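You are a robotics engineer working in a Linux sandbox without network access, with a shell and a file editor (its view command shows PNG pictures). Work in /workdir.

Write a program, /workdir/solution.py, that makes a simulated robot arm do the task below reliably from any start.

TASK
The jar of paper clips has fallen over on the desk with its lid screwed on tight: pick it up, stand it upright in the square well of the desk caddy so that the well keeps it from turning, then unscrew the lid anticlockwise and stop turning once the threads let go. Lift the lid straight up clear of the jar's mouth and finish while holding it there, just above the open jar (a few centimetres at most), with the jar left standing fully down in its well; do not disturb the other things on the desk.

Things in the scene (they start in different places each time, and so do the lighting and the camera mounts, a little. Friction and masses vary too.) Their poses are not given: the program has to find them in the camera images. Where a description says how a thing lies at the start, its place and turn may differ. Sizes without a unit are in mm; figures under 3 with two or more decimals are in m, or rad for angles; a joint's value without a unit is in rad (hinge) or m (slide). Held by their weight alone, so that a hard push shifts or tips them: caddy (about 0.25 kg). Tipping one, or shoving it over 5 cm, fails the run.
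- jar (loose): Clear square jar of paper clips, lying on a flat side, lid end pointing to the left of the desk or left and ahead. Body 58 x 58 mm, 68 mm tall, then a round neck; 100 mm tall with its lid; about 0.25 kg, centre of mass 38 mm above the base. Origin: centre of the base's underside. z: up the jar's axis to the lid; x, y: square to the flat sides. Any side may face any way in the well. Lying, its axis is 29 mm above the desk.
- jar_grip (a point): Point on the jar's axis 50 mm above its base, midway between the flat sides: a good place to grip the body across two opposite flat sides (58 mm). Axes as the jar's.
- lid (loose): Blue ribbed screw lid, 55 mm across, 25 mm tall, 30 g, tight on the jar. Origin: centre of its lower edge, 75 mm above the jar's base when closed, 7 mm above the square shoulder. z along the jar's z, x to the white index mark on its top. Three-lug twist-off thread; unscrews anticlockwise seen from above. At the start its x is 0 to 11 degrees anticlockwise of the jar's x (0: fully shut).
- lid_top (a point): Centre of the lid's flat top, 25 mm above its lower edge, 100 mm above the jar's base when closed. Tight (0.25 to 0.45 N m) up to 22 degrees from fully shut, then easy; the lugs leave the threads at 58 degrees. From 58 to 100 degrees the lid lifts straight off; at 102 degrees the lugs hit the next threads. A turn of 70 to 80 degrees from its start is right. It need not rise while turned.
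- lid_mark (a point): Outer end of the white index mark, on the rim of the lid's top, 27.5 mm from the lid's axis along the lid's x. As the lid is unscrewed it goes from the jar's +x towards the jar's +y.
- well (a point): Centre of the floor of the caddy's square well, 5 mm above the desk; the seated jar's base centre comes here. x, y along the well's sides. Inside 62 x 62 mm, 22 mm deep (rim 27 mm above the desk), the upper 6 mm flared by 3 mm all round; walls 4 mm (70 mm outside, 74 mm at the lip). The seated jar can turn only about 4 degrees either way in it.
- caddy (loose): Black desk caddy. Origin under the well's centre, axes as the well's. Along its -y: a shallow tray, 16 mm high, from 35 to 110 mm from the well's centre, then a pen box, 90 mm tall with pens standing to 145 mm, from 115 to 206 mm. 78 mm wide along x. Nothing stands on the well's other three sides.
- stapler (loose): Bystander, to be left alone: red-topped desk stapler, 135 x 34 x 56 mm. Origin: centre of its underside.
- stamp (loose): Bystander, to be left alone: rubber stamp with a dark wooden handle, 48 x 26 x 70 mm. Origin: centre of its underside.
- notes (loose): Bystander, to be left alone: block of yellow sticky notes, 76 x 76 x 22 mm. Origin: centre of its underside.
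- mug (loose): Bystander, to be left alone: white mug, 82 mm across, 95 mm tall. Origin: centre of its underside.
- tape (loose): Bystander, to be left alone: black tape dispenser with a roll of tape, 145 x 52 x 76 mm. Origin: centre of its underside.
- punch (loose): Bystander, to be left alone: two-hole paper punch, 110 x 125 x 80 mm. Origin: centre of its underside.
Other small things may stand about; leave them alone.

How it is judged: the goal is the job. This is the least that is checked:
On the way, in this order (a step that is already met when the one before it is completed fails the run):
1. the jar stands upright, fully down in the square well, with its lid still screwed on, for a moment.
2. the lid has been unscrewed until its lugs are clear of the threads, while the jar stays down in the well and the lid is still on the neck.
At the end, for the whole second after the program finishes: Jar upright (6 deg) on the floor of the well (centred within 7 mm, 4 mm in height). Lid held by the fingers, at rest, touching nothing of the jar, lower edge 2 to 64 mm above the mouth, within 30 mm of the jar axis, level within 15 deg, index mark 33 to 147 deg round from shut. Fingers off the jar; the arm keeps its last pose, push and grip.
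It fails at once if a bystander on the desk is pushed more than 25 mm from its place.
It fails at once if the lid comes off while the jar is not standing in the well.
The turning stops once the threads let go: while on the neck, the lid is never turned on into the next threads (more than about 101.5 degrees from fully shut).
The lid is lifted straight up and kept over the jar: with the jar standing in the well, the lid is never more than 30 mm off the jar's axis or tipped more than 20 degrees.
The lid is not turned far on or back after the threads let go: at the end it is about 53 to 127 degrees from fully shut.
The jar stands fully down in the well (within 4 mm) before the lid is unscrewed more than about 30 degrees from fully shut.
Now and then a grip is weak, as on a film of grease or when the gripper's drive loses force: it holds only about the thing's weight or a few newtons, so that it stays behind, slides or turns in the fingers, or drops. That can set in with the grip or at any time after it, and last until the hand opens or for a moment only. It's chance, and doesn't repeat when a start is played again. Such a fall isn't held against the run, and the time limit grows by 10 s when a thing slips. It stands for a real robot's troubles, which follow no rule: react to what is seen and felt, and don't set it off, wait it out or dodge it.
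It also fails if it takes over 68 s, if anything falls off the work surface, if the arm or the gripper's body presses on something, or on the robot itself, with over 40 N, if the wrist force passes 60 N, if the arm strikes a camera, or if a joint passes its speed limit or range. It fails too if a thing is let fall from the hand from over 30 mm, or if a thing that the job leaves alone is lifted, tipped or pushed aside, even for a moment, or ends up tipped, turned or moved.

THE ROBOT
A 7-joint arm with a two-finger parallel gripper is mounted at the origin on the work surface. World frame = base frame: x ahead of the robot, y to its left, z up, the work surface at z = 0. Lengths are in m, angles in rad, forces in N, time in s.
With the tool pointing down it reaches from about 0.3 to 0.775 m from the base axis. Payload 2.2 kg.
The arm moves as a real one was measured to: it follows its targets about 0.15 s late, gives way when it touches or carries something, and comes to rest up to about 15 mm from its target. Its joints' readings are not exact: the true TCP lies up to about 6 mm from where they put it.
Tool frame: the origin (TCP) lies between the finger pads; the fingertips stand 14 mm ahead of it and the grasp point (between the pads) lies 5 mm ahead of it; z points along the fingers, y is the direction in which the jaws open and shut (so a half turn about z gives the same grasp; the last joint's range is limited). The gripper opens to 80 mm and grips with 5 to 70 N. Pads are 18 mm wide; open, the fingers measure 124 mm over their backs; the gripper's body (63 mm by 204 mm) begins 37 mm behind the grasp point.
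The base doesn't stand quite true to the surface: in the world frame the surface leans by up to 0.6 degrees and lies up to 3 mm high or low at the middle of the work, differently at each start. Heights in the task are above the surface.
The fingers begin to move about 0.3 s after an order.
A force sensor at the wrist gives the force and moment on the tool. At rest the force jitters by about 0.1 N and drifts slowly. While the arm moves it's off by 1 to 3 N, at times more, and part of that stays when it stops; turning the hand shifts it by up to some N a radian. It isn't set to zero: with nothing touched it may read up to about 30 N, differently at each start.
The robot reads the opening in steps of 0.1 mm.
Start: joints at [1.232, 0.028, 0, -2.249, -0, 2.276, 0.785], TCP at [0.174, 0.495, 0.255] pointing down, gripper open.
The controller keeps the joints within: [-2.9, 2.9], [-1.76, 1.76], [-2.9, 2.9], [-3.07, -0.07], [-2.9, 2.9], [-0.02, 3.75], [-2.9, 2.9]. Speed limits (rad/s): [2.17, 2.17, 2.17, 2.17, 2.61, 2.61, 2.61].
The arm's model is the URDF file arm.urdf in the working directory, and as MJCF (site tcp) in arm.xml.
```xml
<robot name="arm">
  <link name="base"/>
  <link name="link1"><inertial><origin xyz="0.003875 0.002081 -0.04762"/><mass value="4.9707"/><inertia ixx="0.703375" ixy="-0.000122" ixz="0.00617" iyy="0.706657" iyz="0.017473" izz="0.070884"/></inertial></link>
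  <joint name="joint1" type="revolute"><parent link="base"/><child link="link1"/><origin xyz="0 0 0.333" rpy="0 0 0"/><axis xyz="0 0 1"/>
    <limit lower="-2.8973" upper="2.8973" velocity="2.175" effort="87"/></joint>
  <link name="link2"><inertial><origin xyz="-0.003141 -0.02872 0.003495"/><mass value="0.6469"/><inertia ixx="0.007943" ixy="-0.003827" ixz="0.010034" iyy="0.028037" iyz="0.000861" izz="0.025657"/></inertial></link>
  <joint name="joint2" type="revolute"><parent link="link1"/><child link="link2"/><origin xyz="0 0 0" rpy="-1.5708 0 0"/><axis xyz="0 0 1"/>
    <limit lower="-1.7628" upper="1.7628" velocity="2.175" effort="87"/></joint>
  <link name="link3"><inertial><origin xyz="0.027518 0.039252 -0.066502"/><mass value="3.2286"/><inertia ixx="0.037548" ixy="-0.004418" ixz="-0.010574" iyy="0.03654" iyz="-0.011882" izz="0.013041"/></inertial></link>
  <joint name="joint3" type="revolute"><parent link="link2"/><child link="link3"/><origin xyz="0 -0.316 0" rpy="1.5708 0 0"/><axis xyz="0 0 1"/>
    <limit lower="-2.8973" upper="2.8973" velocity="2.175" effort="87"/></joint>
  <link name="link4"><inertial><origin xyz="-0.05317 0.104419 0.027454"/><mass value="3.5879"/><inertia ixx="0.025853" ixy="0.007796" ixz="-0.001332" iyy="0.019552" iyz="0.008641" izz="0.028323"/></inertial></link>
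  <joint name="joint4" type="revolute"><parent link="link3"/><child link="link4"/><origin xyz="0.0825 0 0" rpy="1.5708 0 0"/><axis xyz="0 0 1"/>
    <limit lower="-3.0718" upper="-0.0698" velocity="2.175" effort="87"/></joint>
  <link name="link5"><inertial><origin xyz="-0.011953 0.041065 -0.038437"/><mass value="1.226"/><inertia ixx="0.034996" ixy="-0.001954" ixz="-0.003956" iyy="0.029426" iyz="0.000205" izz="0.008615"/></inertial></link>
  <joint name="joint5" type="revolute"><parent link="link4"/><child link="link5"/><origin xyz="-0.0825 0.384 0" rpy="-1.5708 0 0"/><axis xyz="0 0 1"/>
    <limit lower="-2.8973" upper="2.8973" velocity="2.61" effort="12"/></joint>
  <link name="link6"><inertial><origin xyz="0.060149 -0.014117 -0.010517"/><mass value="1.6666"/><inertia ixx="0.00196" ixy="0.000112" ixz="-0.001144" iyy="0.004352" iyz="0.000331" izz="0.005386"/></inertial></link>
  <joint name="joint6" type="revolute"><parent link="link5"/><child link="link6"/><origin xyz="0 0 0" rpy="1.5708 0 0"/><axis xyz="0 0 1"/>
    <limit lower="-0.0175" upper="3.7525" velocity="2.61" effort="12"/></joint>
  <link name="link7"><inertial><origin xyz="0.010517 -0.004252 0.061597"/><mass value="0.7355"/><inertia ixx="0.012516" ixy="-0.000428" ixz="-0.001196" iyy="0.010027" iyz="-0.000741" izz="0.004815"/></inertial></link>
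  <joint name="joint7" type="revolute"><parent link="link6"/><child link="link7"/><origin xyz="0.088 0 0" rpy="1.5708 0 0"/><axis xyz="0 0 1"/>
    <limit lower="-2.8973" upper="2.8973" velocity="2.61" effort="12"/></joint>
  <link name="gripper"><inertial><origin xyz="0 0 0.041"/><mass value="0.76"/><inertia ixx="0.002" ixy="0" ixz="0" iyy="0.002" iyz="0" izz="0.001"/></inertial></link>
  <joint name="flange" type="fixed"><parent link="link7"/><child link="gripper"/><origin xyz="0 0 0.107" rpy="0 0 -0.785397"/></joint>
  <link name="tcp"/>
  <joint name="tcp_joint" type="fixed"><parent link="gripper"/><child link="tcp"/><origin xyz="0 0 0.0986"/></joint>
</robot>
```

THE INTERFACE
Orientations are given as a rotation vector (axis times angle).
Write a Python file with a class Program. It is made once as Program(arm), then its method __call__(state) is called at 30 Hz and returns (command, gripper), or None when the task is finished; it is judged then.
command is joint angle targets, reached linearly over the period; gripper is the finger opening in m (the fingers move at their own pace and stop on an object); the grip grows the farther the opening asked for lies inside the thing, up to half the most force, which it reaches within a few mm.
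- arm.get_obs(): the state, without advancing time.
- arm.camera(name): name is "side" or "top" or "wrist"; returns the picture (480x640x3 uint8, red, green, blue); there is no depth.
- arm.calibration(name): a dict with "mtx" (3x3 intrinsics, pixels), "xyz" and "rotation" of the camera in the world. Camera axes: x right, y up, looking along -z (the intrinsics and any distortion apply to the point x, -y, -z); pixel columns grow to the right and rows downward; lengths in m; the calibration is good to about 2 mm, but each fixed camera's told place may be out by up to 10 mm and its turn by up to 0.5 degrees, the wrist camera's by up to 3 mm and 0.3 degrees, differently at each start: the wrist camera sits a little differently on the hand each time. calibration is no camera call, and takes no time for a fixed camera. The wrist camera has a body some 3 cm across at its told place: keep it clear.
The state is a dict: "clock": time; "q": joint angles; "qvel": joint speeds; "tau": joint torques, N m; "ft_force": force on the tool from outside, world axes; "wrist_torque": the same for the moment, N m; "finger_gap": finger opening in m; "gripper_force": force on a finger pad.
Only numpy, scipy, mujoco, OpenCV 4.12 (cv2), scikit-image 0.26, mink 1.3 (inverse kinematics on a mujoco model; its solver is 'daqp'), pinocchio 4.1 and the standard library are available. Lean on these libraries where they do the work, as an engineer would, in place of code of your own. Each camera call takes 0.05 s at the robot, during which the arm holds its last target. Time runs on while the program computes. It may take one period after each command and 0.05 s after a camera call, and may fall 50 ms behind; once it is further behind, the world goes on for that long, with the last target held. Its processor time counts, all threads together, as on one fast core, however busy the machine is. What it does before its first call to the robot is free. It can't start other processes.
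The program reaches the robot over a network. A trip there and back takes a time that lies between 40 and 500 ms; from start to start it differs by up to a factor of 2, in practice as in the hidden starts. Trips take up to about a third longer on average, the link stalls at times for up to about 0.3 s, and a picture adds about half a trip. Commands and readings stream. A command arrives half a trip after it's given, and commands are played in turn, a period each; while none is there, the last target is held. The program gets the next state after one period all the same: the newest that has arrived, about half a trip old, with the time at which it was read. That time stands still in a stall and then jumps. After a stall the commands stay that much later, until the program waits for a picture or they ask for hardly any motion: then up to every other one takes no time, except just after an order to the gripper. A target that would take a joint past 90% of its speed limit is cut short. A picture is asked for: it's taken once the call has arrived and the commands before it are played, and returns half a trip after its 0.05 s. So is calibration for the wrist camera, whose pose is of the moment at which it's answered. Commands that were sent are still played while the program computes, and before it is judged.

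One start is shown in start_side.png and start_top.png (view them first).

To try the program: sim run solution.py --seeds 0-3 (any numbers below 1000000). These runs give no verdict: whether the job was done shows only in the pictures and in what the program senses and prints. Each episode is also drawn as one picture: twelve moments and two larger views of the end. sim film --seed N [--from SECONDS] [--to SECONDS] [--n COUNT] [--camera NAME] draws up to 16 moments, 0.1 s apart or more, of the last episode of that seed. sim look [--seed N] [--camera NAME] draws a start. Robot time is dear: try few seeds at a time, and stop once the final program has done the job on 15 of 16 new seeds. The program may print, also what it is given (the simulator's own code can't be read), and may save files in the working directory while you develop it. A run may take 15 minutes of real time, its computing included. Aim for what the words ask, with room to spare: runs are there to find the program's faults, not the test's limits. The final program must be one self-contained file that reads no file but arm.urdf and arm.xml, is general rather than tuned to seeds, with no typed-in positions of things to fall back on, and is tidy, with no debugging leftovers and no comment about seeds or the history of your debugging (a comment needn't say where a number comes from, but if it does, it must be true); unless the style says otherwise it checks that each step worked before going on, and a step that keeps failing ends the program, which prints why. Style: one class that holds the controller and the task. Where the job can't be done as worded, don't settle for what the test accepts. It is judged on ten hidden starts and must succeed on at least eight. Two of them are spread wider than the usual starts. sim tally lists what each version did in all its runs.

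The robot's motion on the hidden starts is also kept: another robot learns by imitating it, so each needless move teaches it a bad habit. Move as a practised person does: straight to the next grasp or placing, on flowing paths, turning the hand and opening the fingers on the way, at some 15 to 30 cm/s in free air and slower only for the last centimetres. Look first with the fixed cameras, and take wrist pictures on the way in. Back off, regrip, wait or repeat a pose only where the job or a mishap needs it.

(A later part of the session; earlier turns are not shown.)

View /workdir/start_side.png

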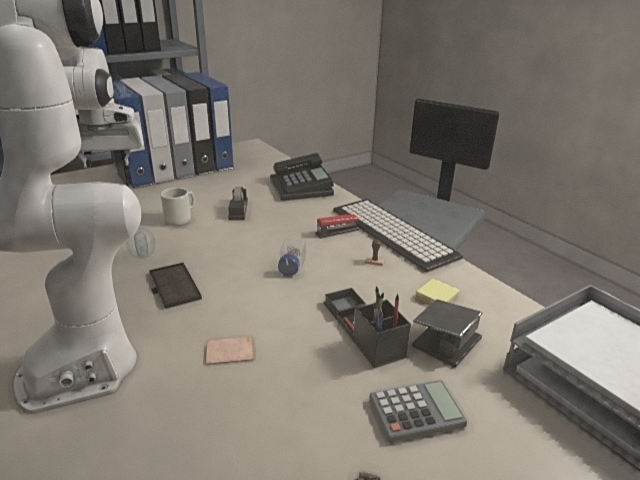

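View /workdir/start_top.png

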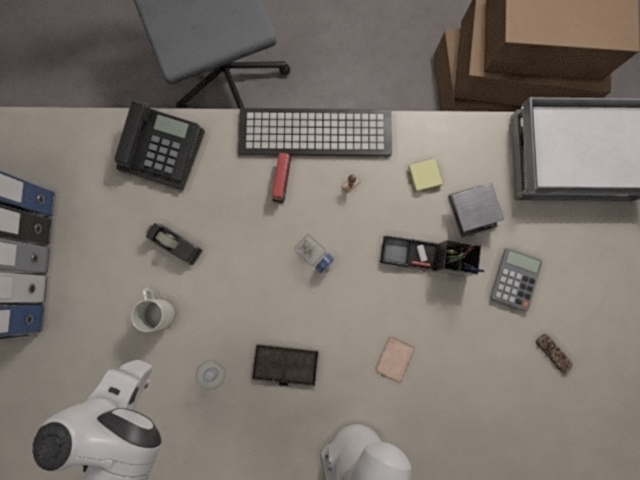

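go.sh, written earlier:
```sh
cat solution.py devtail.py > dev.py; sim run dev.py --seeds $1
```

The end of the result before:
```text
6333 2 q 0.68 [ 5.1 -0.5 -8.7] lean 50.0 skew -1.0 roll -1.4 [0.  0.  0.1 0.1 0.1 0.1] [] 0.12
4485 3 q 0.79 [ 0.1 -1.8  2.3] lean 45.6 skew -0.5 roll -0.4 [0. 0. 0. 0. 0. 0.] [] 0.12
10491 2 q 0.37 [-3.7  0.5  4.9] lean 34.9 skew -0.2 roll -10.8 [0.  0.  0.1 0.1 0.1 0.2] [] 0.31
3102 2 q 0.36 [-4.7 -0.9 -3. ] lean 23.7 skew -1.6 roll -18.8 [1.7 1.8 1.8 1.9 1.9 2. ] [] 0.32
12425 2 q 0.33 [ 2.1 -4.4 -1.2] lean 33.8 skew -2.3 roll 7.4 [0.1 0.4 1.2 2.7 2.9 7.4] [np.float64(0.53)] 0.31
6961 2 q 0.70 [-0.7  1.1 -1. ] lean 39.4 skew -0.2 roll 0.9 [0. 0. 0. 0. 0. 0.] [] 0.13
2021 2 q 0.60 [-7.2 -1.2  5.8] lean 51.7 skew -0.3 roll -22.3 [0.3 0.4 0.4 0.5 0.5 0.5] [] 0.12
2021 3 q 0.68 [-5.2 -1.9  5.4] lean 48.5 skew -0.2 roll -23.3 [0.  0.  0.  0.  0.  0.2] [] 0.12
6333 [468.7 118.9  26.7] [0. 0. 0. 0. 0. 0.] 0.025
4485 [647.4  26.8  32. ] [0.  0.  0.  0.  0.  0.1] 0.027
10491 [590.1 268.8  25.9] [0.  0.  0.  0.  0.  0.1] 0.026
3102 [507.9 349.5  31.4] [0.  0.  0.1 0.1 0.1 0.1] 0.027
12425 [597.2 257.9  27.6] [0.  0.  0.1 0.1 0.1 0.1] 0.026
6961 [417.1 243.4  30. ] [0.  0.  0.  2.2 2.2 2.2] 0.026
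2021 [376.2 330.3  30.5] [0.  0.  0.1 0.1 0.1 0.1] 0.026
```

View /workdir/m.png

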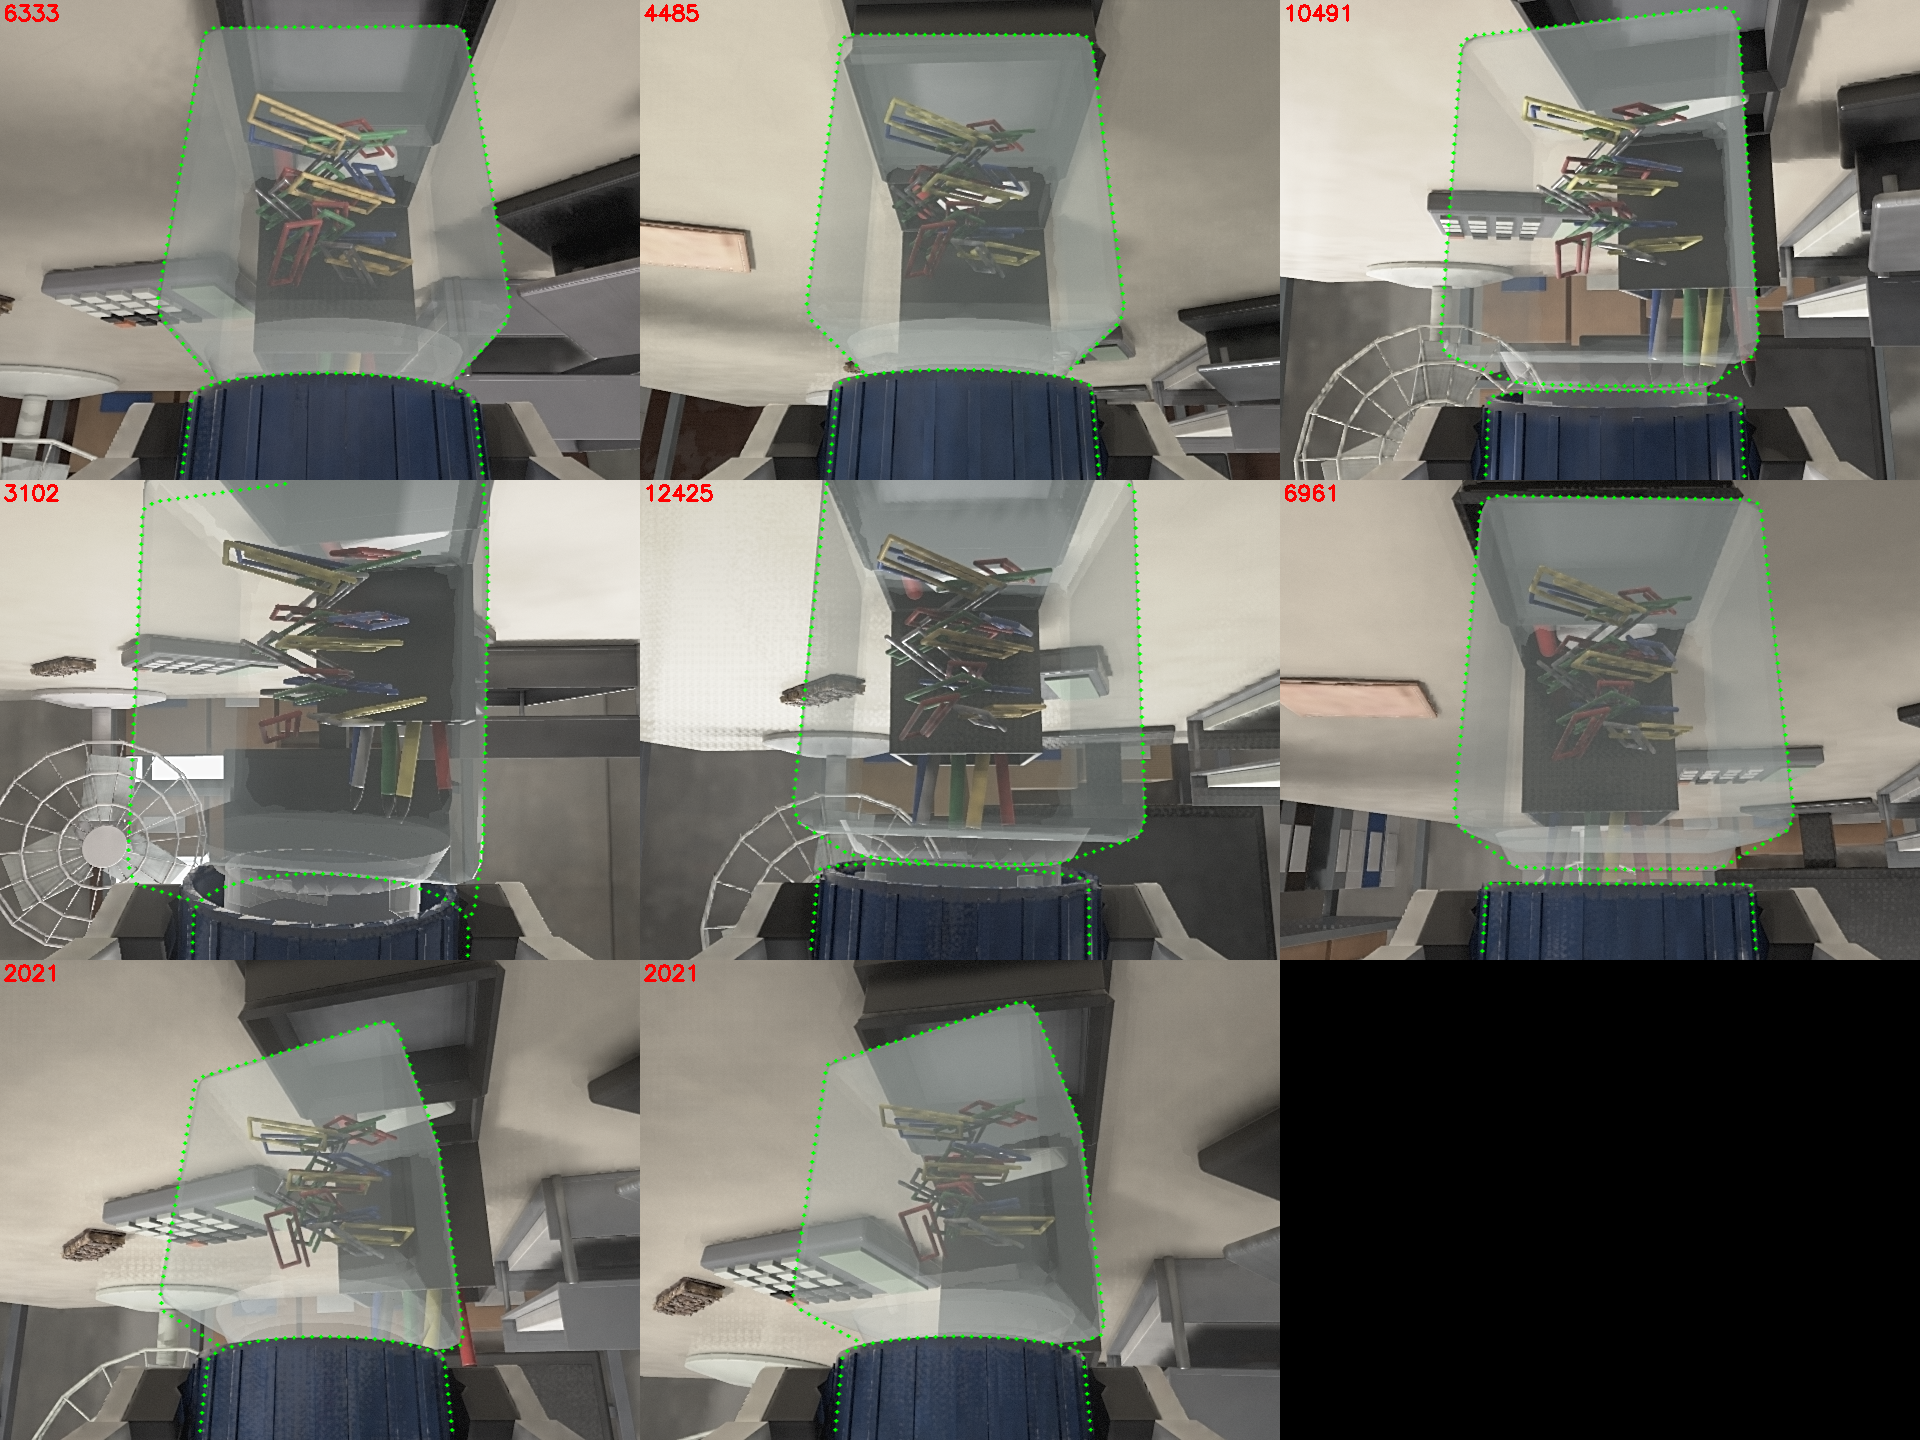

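```bash
cd /workdir && cat -n solution.py | sed -n 1,520p
```

```bash
cd /workdir && cat -n solution.py | sed -n '521,$p' | head -c 29000
```

```bash
cd /workdir && wc solution.py; cat devtail.py go.sh t8.py ed.py show.py; sim tally
```

```text
     1	"""Stand the fallen jar in the caddy's well, unscrew its lid and hold the lid above it.
     2	
     3	The jar is picked up by its lid with the hand leaning over the lid end, so that the hand
     4	leans no more than that when the jar stands. The top camera finds things roughly; outlines
     5	of the jar and the caddy fitted to wrist pictures give the last millimetres. The hand then
     6	comes upright over the lid, turns it, checks the turn on the index mark and lifts it.
     7	
     8	Poses are 4x4 matrices. The hand's origin is the grasp point. The jar's origin is the middle
     9	of its closed lid, with z up its axis and x square to a flat side.
    10	"""
    11	from types import SimpleNamespace
    12	
    13	import cv2
    14	import mink
    15	import mujoco
    16	import numpy as np
    17	from numpy import linspace as span
    18	from numpy import radians as rad
    19	from numpy.linalg import inv, norm
    20	from scipy import ndimage
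    21	from scipy.spatial import cKDTree
    22	
    23	DT = 1 / 30
    24	X, Y, Z = np.eye(3)
    25	
    26	LID_R, LID_H = 0.027, 0.025
    27	JAR_HALF, LID_MID = 0.029, 0.0875
    28	JAR_WEIGHT = 2.7
    29	WELL_FLOOR, WELL_RIM = 0.005, 0.027
    30	MUG_R, MUG_H = 0.041, 0.095
    31	OPEN, SHUT = 0.08, 0.0
    32	GRASP_AHEAD = 0.005
    33	
    34	# The arm's servo, as stiffness and damping per joint and at the flange, and its dry friction.
    35	JOINT_K = np.diag([40.0, 30, 50, 23, 35, 24, 13])
    36	JOINT_D = np.diag([4.0, 6, 5, 5, 3, 2, 1])
    37	FLANGE_K = np.diag([750.0, 750, 750, 14, 14, 14])
    38	FLANGE_D = np.diag([37.0, 37, 37, 2, 2, 2])
    39	FRICTION = np.array([0.68, 0.7, 0.68, 0.9, 0.68, 0.87, 0.43])
    40	SAG_LOAD = 2.5
    41	JOINT_SPEED = np.array([1.0, 1.0, 1.1, 1.1, 1.5, 1.5, 1.75])
    42	FAST, NEAR, SLOW = 0.28, 0.14, 0.055
    43	
    44	LEANS = rad([45, 38, 52, 31, 24])
    45	ROLLS = rad([0, -12, 12])
    46	LID_GOAL, LID_FREE, LID_LIMIT = rad([78, 66, 96])
    47	PRESS = 6.0
    48	LID_LIFT = 0.04
    49	TRIES = 5
    50	
    51	
    52	class Failure(Exception):
    53	    """The job cannot be finished; the message says why."""
    54	
    55	
    56	def grid(*axes):
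    57	    return np.stack(np.meshgrid(*axes, indexing="ij"), -1).reshape(-1, len(axes))
    58	
    59	
    60	def pose(place=(0, 0, 0), turn=(0, 0, 0)):
    61	    T = np.eye(4)
    62	    T[:3, :3] = cv2.Rodrigues(np.asarray(turn, float))[0]
    63	    T[:3, 3] = place
    64	    return T
    65	
    66	
    67	def apply(T, points):
    68	    return points @ T[:3, :3].T + T[:3, 3]
    69	
    70	
    71	def wrap(angle, period=2 * np.pi):
    72	    return (angle + period / 2) % period - period / 2
    73	
    74	
    75	def yaw_of(T):
    76	    return np.arctan2(T[1, 0], T[0, 0])
    77	
    78	
    79	def tilt_of(T):
    80	    return np.arccos(np.clip(T[2, 2], -1, 1))
    81	
    82	
    83	def lying(place, yaw):
    84	    """The jar on its side, lid towards yaw, x up."""
    85	    return pose(place, Z * (yaw + np.pi)) @ pose(turn=-Y * np.pi / 2)
    86	
    87	
    88	def grip(lean):
    89	    """The hand in the jar's frame: square to the axis at 0, along it at a right angle."""
    90	    return pose(turn=Y * (np.pi / 2 - lean)) @ pose(turn=X * np.pi)
    91	
    92	
    93	def ring(radius, z, half=0.0):
    94	    """A circle, or a square with rounded corners, z above the jar's base."""
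    95	    a = (np.arange(16 if half else 40) + 0.5) * np.pi / (8 if half else 20)
    96	    unit = np.c_[np.cos(a), np.sin(a)]
    97	    return np.c_[radius * unit + half * np.sign(unit), np.full(len(a), z - LID_MID)]
    98	
    99	
   100	def project(view, points):
   101	    c = (points - view.pose[:3, 3]) @ view.pose[:3, :3] * [1, -1, -1]
   102	    return c[..., :2] / np.maximum(c[..., 2:], 1e-3) * view.focal + view.centre
   103	
   104	
   105	def unproject(view, pixels, z):
   106	    n = (np.asarray(pixels, float) - view.centre) / view.focal
   107	    rays = np.stack([n[..., 0], -n[..., 1], -np.ones(n.shape[:-1])], -1) @ view.pose[:3, :3].T
   108	    return view.pose[:3, 3] + rays * ((z - view.pose[2, 3]) / rays[..., 2])[..., None]
   109	
   110	
   111	def sample(image, pixels):
   112	    return ndimage.map_coordinates(image, np.moveaxis(pixels[..., ::-1], -1, 0), order=1, mode="nearest")
   113	
   114	
   115	def hull_of(view, points):
   116	    return cv2.convexHull(project(view, points).astype(np.float32))[:, 0]
   117	
   118	
   119	def inside(hull, pixels, margin):
   120	    edge = np.roll(hull, -1, 0) - hull
   121	    normal = np.c_[edge[:, 1], -edge[:, 0]] / (norm(edge, axis=1)[:, None] + 1e-9)
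   122	    return (pixels @ normal.T - (hull * normal).sum(1) < margin).all(1)
   123	
   124	
   125	# Shapes as convex parts, for fitting outlines.
   126	BODY = np.r_[ring(0.0025, 0, 0.025), ring(0.004, 0.0015, 0.025), ring(0.004, 0.063, 0.025),
   127	             ring(0.003, 0.066, 0.025), ring(0.022, 0.0715)]
   128	LID = np.r_[ring(LID_R, 0.075), ring(LID_R, 0.098), ring(0.026, 0.1)]
   129	CLIPS = grid([-0.016, 0.016], [-0.018, 0.018], np.array([0.008, 0.045]) - LID_MID)
   130	CADDY = [grid([-0.039, 0.039], [-0.206, 0.039], [0, 0.005]),
   131	         grid([-0.035, 0.035], [-0.035, 0.035], [0, 0.021]),
   132	         np.r_[grid([-0.035, 0.035], [-0.035, 0.035], [0.021]), grid([-0.037, 0.037], [-0.037, 0.037], [0.027])],
   133	         grid([-0.039, 0.039], [-0.11, -0.035], [0, 0.016]),
   134	         grid([-0.039, 0.039], [-0.206, -0.115], [0, 0.09])]
   135	
   136	# Shapes as balls (x, y, z, radius), for keeping clear of things.
   137	HAND_BALLS = np.r_[grid([-0.0155, 0.0155], span(-0.087, 0.087, 9), [-0.053, -0.085], [0.017]),
   138	                   grid([-0.023, 0.023], span(-0.093, 0.093, 13), [-0.046], [0.009]),
   139	                   grid([0], [-0.051, 0.051], [-0.002, -0.016, -0.03], [0.011]),
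   140	                   grid([0.06, 0.082], [0], [-0.083], [0.022]),
   141	                   grid([0], [0], [-0.135, -0.17, -0.21], [0.05])]
   142	JAR_BALLS = grid([-0.017, 0.017], [-0.017, 0.017], [-0.075, -0.055, -0.035], [0.014])
   143	
   144	
   145	class Program:
   146	    def __init__(self, arm):
   147	        self.arm = arm
   148	        self.model = mujoco.MjModel.from_xml_path("arm.xml")
   149	        self.config = mink.Configuration(self.model)
   150	        self.data = self.config.data
   151	        self.tool_task = mink.FrameTask("tcp", "site", position_cost=1.0, orientation_cost=0.3)
   152	        self.limits = [mink.ConfigurationLimit(self.model, min_distance_from_limits=0.08)]
   153	        self.state = None
   154	        self.q = None                 # where the joints are meant to be
   155	        self.speed = np.zeros(7)
   156	        self.drag = np.zeros(7)       # each joint's friction, as a signed share of the most
   157	        self.load = self.wanted_load = 0.0    # downward force the arm is to bear at the hand
   158	        self.opening = OPEN
   159	        self.home = self.mount = self.caddy = self.obstacles = self.least_room = None
   160	        self.script = self.run()
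   161	
   162	    def __call__(self, state):
   163	        self.state = state
   164	        try:
   165	            return self.command(next(self.script)), self.opening
   166	        except StopIteration:
   167	            return None
   168	        except Failure as reason:
   169	            print(f"Stopped: {reason}")
   170	            return None
   171	
   172	    # ---- The task ----
   173	
   174	    def run(self):
   175	        self.q = self.home = np.array(self.state["q"])
   176	        self.mount = self.calibration("wrist")
   177	        self.mount.pose = inv(self.fk(self.q)) @ self.mount.pose
   178	        jar = self.survey()
   179	        for _ in range(TRIES + 2):
   180	            if jar is None:
   181	                jar = yield from self.look_again()
   182	            if not self.near_seat(jar):
   183	                jar = yield from self.move_jar(jar)
   184	                continue
   185	            jar, view = yield from self.look_at_lid(jar, yaw_of(jar) + rad(5))
   186	            if jar is not None and self.is_seated(jar):
   187	                yield from self.open_jar(jar, view)
   188	                return
   189	            print("The jar is not down in the well.")
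   190	            if jar is not None:
   191	                jar = yield from self.move_jar(jar)
   192	        raise Failure("the jar could not be stood in the well")
   193	
   194	    def look_again(self):
   195	        """Clear the top camera's view and find the jar afresh."""
   196	        self.opening = OPEN
   197	        yield from self.follow(self.transit(self.home, rise=0.1), FAST)
   198	        return self.survey()
   199	
   200	    def move_jar(self, jar):
   201	        """One go at bringing the jar into the well. Returns where it should now be, if known."""
   202	        plan = self.plan_grasp(jar)
   203	        jar = yield from self.approach(plan)
   204	        if jar is None:
   205	            print("The jar is not where it was expected.")
   206	            return None
   207	        moved = inv(plan.jar) @ jar
   208	        if norm(moved[:3, 3]) > 0.035 or np.trace(moved[:3, :3]) < 1 + 2 * np.cos(rad(20)):
   209	            return jar
   210	        path = self.curve(jar @ plan.grip, over=0.03)
   211	        yield from self.follow(path, self.slowing(path, 0.015), grip_at_end=True)
   212	        if not (yield from self.await_grip()):
   213	            print("The fingers did not close on the jar.")
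   214	            yield from self.release()
   215	            return jar
   216	        held = inv(self.measured()) @ jar
   217	        if plan.rest is not None:
   218	            return (yield from self.set_down(held, plan.rest))
   219	        if not (yield from self.carry(plan.q_place, held)):
   220	            return (yield from self.after_drop(jar))
   221	        return (yield from self.insert(held))
   222	
   223	    def approach(self, plan):
   224	        """Go to just short of the grasp and measure the jar from there."""
   225	        self.opening = OPEN
   226	        yield from self.follow(self.transit(plan.q_view), FAST)
   227	        return self.locate_jar((yield from self.look()), plan.jar)
   228	
   229	    def carry(self, q_end, held):
   230	        self.wanted_load = JAR_WEIGHT
   231	        path = self.transit(q_end, rise=0.15, held=held)
   232	        return (yield from self.follow(path, FAST, stop_if=self.hand_empty))
   233	
   234	    def after_drop(self, last_seen):
   235	        """The jar has left the fingers; if the hand has hardly moved, it is still there."""
   236	        print("The jar slipped out of the fingers.")
   237	        yield from self.release()
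   238	        near = norm((self.measured() - last_seen)[:2, 3]) < 0.04
   239	        return last_seen if near else None
   240	
   241	    def insert(self, held):
   242	        """From beside the well: measure the jar in the hand and the well, and lower it in."""
   243	        for _ in range(TRIES):
   244	            view = yield from self.look()
   245	            if self.hand_empty():
   246	                return (yield from self.after_drop(np.eye(4)))
   247	            hand = self.measured()
   248	            jar = self.locate_held(view, hand @ held)
   249	            if jar is None:
   250	                print("The jar cannot be made out in the hand.")
   251	                return (yield from self.set_down(held, self.free_spot(hand @ held, held)))
   252	            held = inv(hand) @ jar
   253	            if tilt_of(jar) > rad(25):
   254	                print("The jar has swung in the fingers.")
   255	                return (yield from self.set_down(held, self.free_spot(jar, held)))
   256	            well_seen = self.locate_caddy(view, jar, rough=True)
   257	            seat = self.seat(yaw_of(jar))
   258	            beside = self.beside_well(seat) @ inv(held)
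   259	            if not well_seen or tilt_of(jar) > rad(13):
   260	                yield from self.follow(self.curve(pose(0.01 * Z) @ beside), NEAR)
   261	                continue
   262	            rest_force = self.state["ft_force"][2]
   263	            above = self.curve(pose((WELL_RIM - WELL_FLOOR + 0.008) * Z) @ seat @ inv(held), over=0.01)
   264	            path = above + self.curve(pose(-0.003 * Z) @ seat @ inv(held), start=above[-1])[1:]
   265	            yield from self.follow(path, self.slowing(path, 0.038),
   266	                                   stop_if=lambda: self.state["ft_force"][2] - rest_force > 10)
   267	            self.wanted_load = 0.0
   268	            yield from self.settle()
   269	            if (self.measured() @ held - seat)[2, 3] < 0.006 or self.hand_empty():
   270	                yield from self.release()
   271	                return seat
   272	            print("The jar caught on the well's rim.")
   273	            self.wanted_load = JAR_WEIGHT
   274	            yield from self.follow(self.transit(self.ik(beside, self.q), rise=0.04), NEAR)
   275	        raise Failure("the jar would not go into the well")
   276	
   277	    def set_down(self, held, rest):
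   278	        """Put the jar on the desk, to be taken again with a better grasp."""
   279	        hand = rest @ inv(held)
   280	        q_above = self.reach(pose(0.025 * Z) @ hand, self.q)
   281	        if q_above is None:
   282	            raise Failure("the arm cannot reach a place to put the jar down")
   283	        self.wanted_load = JAR_WEIGHT
   284	        path = self.transit(q_above, rise=0.04, held=held)
   285	        path += self.curve(pose(-0.003 * Z) @ hand, start=q_above)[1:]
   286	        if not (yield from self.follow(path, self.slowing(path, 0.025), stop_if=self.hand_empty)):
   287	            return (yield from self.after_drop(rest))
   288	        yield from self.release()
   289	        return rest
   290	
   291	    def look_at_lid(self, jar, bearing):
   292	        """Bring the hand upright a little above the standing jar's lid and measure the jar."""
   293	        self.opening = OPEN
   294	        q_above = self.over_lid(jar[:3, 3] + 0.033 * Z, bearing, LID_GOAL)
   295	        yield from self.follow(self.transit(q_above, rise=0.02), FAST)
   296	        view = yield from self.look()
   297	        found = self.locate_jar(view, jar)
   298	        self.locate_caddy(view, jar if found is None else found)
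   299	        return found, view
   300	
   301	    def open_jar(self, jar, view):
   302	        """Unscrew the lid of the seated jar and lift it."""
   303	        mark = self.find_mark(view, jar)
   304	        if mark is None:
   305	            raise Failure("the lid's index mark cannot be seen")
   306	        start = wrap(mark - yaw_of(self.caddy) - rad(15), np.pi / 2) + rad(15)
   307	        shut = mark - start - yaw_of(self.caddy)
   308	        for _ in range(TRIES):
   309	            if (yield from self.unscrew(jar, mark, shut)) and (yield from self.lift_lid(jar)):
   310	                print("The lid is off and held above the jar.")
   311	                return
   312	            yield from self.release()
   313	            jar, view = yield from self.look_at_lid(jar, mark)
   314	            mark = None if jar is None else self.find_mark(view, jar)
   315	            if mark is None:
   316	                raise Failure("the lid is no longer on the jar")
   317	        raise Failure("the lid keeps slipping in the fingers")
   318	
   319	    def unscrew(self, jar, mark, shut):
   320	        """Grip the lid with its mark towards the camera and turn it until it is free.
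   321	
   322	        shut is the angle from the caddy's x to the mark of the fully shut lid.
   323	        """
   324	        def opened():
   325	            return wrap(mark - yaw_of(self.caddy) - shut)
   326	
   327	        left = max(LID_GOAL - opened(), 0)
   328	        q_grip = self.over_lid(jar[:3, 3], mark, left)
   329	        path = self.curve(self.fk(q_grip), end=q_grip, over=0.015)
   330	        yield from self.follow(path, self.slowing(path, 0.012), grip_at_end=True)
   331	        if not (yield from self.await_grip()):
   332	            print("The fingers did not close on the lid.")
   333	            return False
   334	        held = inv(self.measured()) @ pose(jar[:3, 3], Z * self.camera_bearing())
   335	        for _ in range(2):
   336	            if opened() > LID_FREE:
   337	                break
   338	            before = opened()
   339	            self.wanted_load = -PRESS
   340	            yield from self.follow([self.q, self.q - np.eye(7)[6] * (LID_GOAL - before)], FAST, pace=0.55)
   341	            self.wanted_load = 0.0
   342	            view = yield from self.look()
   343	            lid = self.measured() @ held
   344	            lid = self.locate_lid(view, pose((jar - lid)[2, 3] * Z) @ lid)
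   345	            self.locate_caddy(view, lid)
   346	            mark = self.find_mark(view, lid)
   347	            if mark is None or self.hand_empty() or opened() - before < 0.7 * (LID_GOAL - before):
   348	                print("The lid did not turn with the fingers.")
   349	                return False
   350	        if opened() > LID_LIMIT:
   351	            raise Failure("the lid has been turned too far to come off")
   352	        return opened() > LID_FREE
   353	
   354	    def lift_lid(self, jar):
   355	        """Raise the lid straight up and check that it came, and that the jar did not."""
   356	        low = self.q
   357	        held = inv(self.measured()) @ pose(jar[:3, 3], Z * self.camera_bearing())
   358	        path = self.curve(pose(LID_LIFT * Z) @ self.fk(low))
   359	        for _ in range(3):
   360	            yield from self.follow(path, 0.09, stop_if=self.hand_empty)
   361	            view = yield from self.look()
   362	            if self.hand_empty():
   363	                print("The lid slipped out of the fingers.")
   364	                return False
   365	            hand = self.measured()
   366	            if self.jar_came_up(view, jar, hand @ held):
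   367	                print("The jar came up with the lid.")
   368	                yield from self.follow(self.curve(None, end=low), SLOW)
   369	                return False
   370	            lid = self.locate_lid(view, hand @ held)
   371	            if lid[2, 3] - jar[2, 3] > LID_LIFT - 0.01 and tilt_of(lid) < rad(9):
   372	                return True
   373	            print("The lid has shifted in the fingers.")
   374	            held = inv(hand) @ lid
   375	            path = self.curve(pose(jar[:3, 3] + LID_LIFT * Z, Z * yaw_of(lid)) @ inv(held))
   376	        raise Failure("the lid cannot be held level above the jar")
   377	
   378	    # ---- Planning ----
   379	
   380	    def seat(self, yaw):
   381	        """The jar's pose in the well, turned as near to yaw as the well allows."""
   382	        square = yaw + wrap(yaw_of(self.caddy) - yaw, np.pi / 2)
   383	        return self.caddy @ pose((WELL_FLOOR + LID_MID) * Z, Z * (square - yaw_of(self.caddy)))
   384	
   385	    def beside_well(self, seat):
   386	        """The jar's pose from which the wrist camera sees both it and the well."""
   387	        return seat @ pose([0.03, 0, WELL_RIM - WELL_FLOOR + 0.022])
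   388	
   389	    def near_seat(self, jar):
   390	        return norm((jar - self.seat(0))[:3, 3]) < 0.025 and tilt_of(jar) < rad(10)
   391	
   392	    def is_seated(self, jar):
   393	        offset = (jar - self.seat(0))[:3, 3]
   394	        return norm(offset[:2]) < 0.008 and abs(offset[2]) < 0.006 and tilt_of(jar) < rad(6)
   395	
   396	    @staticmethod
   397	    def view_pose(grasp):
   398	        return pose(0.035 * Z) @ grasp @ pose(-0.04 * Z)
   399	
   400	    def grasp_option(self, jar, hold, q_from):
   401	        """Joints for looking at the jar and grasping it with this grip, and what that costs."""
   402	        grasp = jar @ hold
   403	        view = self.view_pose(grasp)
   404	        room = min(self.hand_room(T) for T in (grasp, pose(0.025 * Z) @ grasp, view))
   405	        q_view = self.reach(view, q_from, then=grasp) if room > self.least_room else None
   406	        if q_view is None:
   407	            return None
   408	        q_grasp = self.ik(grasp, q_view)
   409	        room = min(room, self.arm_room(q_grasp))
   410	        if room < self.least_room:
   411	            return None
   412	        cost = self.effort(q_from, q_view) + self.strain(q_grasp) + 200 * max(0.022 - room, 0)
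   413	        return SimpleNamespace(jar=jar, grip=hold, q_view=q_view, q_grasp=q_grasp, cost=cost, rest=None)
   414	
   415	    def plan_direct(self, jar, q_from, leans, rolls):
   416	        """The best lid grasp that also stands the jar in the well, or None."""
   417	        best = None
   418	        standing = tilt_of(jar) < rad(40)
   419	        for lean, roll in grid(leans, span(0, 1.5 * np.pi, 4) if standing else rolls):
   420	            facing = jar @ pose(turn=Z * roll * standing)
   421	            roll *= not standing
   422	            hold = pose(turn=Z * roll) @ pose(0.01 * abs(roll) * X) @ grip(lean)
   423	            awkward = 3 * abs(lean - LEANS[0]) + 12 * max(rad(35) - lean, 0) + 6 * abs(roll)
   424	            if best and awkward + 1 > best.cost:
   425	                continue
   426	            plan = self.grasp_option(facing, hold, q_from)
   427	            if plan is None or (best and plan.cost + awkward > best.cost):
   428	                continue
   429	            for side in rad([90, 180, 0]):
   430	                seat = self.seat(yaw_of(self.caddy) + side)
   431	                plan.q_place = self.reach(self.beside_well(seat) @ hold, plan.q_grasp, then=seat @ hold)
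   432	                if plan.q_place is not None and self.arm_room(self.ik(seat @ hold, plan.q_place)) > self.least_room:
   433	                    plan.cost += awkward + self.effort(plan.q_grasp, plan.q_place) + 2 * (side != rad(90))
   434	                    best = plan if best is None or plan.cost < best.cost else best
   435	                    break
   436	        return best
   437	
   438	    def plan_shift(self, jar):
   439	        """For a jar hemmed in or far off: a grasp from above, and a better place to lay it."""
   440	        on_body = [pose([0.013, 0, -back]) for back in (0.042, 0.06)]
   441	        on_lid = [pose(turn=Z * roll) @ pose(0.01 * abs(roll) * X) for roll in rad([0, -15, 15])]
   442	        for places in (on_body, on_lid):
   443	            holds = [place @ grip(lean) @ pose(turn=Z * flip)
   444	                     for place in places for lean, flip in grid(rad([0, -14, 14]), [0, np.pi])]
   445	            plans = [plan for plan in (self.grasp_option(jar, hold, self.q) for hold in holds) if plan]
   446	            if plans:
   447	                break
   448	        yaw = np.arctan2(jar[1, 2], jar[0, 2])
   449	        middle = apply(jar, -0.04 * Z) * [1, 1, 0]
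   450	        shifts = grid(span(-0.21, 0.21, 15), span(-0.21, 0.21, 15), rad([0, -25, 25, -50, 50, -80, 80]))
   451	        shifts = shifts[np.argsort(norm(shifts * [1, 1, 0.08], axis=1))]
   452	        for plan in sorted(plans, key=lambda plan: plan.cost)[:3]:
   453	            tried = 0
   454	            for dx, dy, turn in shifts:
   455	                rest = lying(middle + [dx, dy, JAR_HALF], yaw + turn) @ pose(0.04 * Z)
   456	                if not 0.38 < norm(rest[:2, 3]) < 0.6 or self.hand_room(rest @ grip(LEANS[0])) < 0.025:
   457	                    continue
   458	                q_rest = self.ik(rest @ plan.grip, plan.q_grasp)
   459	                if self.reaches(q_rest, rest @ plan.grip) and self.arm_room(q_rest, inv(plan.grip)) > 0.02:
   460	                    if self.plan_direct(rest, q_rest, LEANS[:2], [0]):
   461	                        plan.rest = rest
   462	                        return plan
   463	                    tried += 1
   464	                    if tried > 15:
   465	                        break
   466	        return None
   467	
   468	    def plan_grasp(self, jar):
   469	        for self.least_room in (0.008, 0.002):
   470	            plan = self.plan_direct(jar, self.q, LEANS, ROLLS) or self.plan_shift(jar)
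   471	            if plan:
   472	                return plan
   473	        raise Failure("no grasp of the jar is both in reach and clear of other things")
   474	
   475	    def free_spot(self, jar, held):
   476	        """A clear place on the desk, near the jar's, for it to stand on."""
   477	        spots = jar[:3, 3] * [1, 1, 0] + grid(span(-0.16, 0.16, 9), span(-0.16, 0.16, 9), [LID_MID])
   478	        for spot in spots[np.argsort(norm(spots - jar[:3, 3], axis=1))]:
   479	            rest = pose(spot, Z * np.arctan2(-jar[0, 1], jar[1, 1]))
   480	            if self.obstacles.query(spot * [1, 1, 0])[0] > 0.075:
   481	                q = self.reach(rest @ inv(held), self.q)
   482	                if q is not None and self.arm_room(q) > 0.015:
   483	                    return rest
   484	        raise Failure("there is no clear place to put the jar down")
   485	
   486	    def camera_bearing(self):
   487	        """The direction in which the wrist camera would lie if the hand were upright."""
   488	        hand = self.fk(self.q)
   489	        return np.arctan2(hand[0, 1], -hand[1, 1])
   490	
   491	    def over_lid(self, place, bearing, turn):
   492	        """Joints for the upright hand at place, with room for the last joint to make the turn.
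   493	
   494	        The camera lies towards the bearing, or as near to it as that allows.
   495	        """
   496	        for give in (0, -0.6, 0.6):
   497	            q = self.reach(pose(place, Z * (bearing + give)) @ grip(np.pi / 2), self.q)
   498	            if q is not None:
   499	                q[6] = max(q[6], self.model.jnt_range[6, 0] + 0.2 + turn)
   500	                return q
   501	        raise Failure("the arm cannot reach over the well")
   502	
   503	    def room(self, centres, radii):
   504	        return (self.obstacles.query(centres, distance_upper_bound=0.15)[0] - radii).min()
   505	
   506	    def hand_room(self, hand):
   507	        return self.room(apply(hand, HAND_BALLS[:, :3]), HAND_BALLS[:, 3])
   508	
   509	    def arm_room(self, q, held=None):
   510	        """Least distance from the hand, the wrist and a held jar to the things on the desk."""
   511	        hand = self.fk(q)
   512	        elbow, wrist = self.data.body("link4").xpos, self.data.body("link6").xpos
   513	        forearm = wrist + np.outer([0, 0.15, 0.3], elbow - wrist)
   514	        room = min(self.hand_room(hand), self.room(forearm, 0.065), wrist[2] - 0.075)
   515	        if held is not None:
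   516	            room = min(room, self.room(apply(hand @ held, JAR_BALLS[:, :3]), JAR_BALLS[:, 3]))
   517	        return room
   518	
   519	    @staticmethod
   520	    def effort(q_from, q_to):
```

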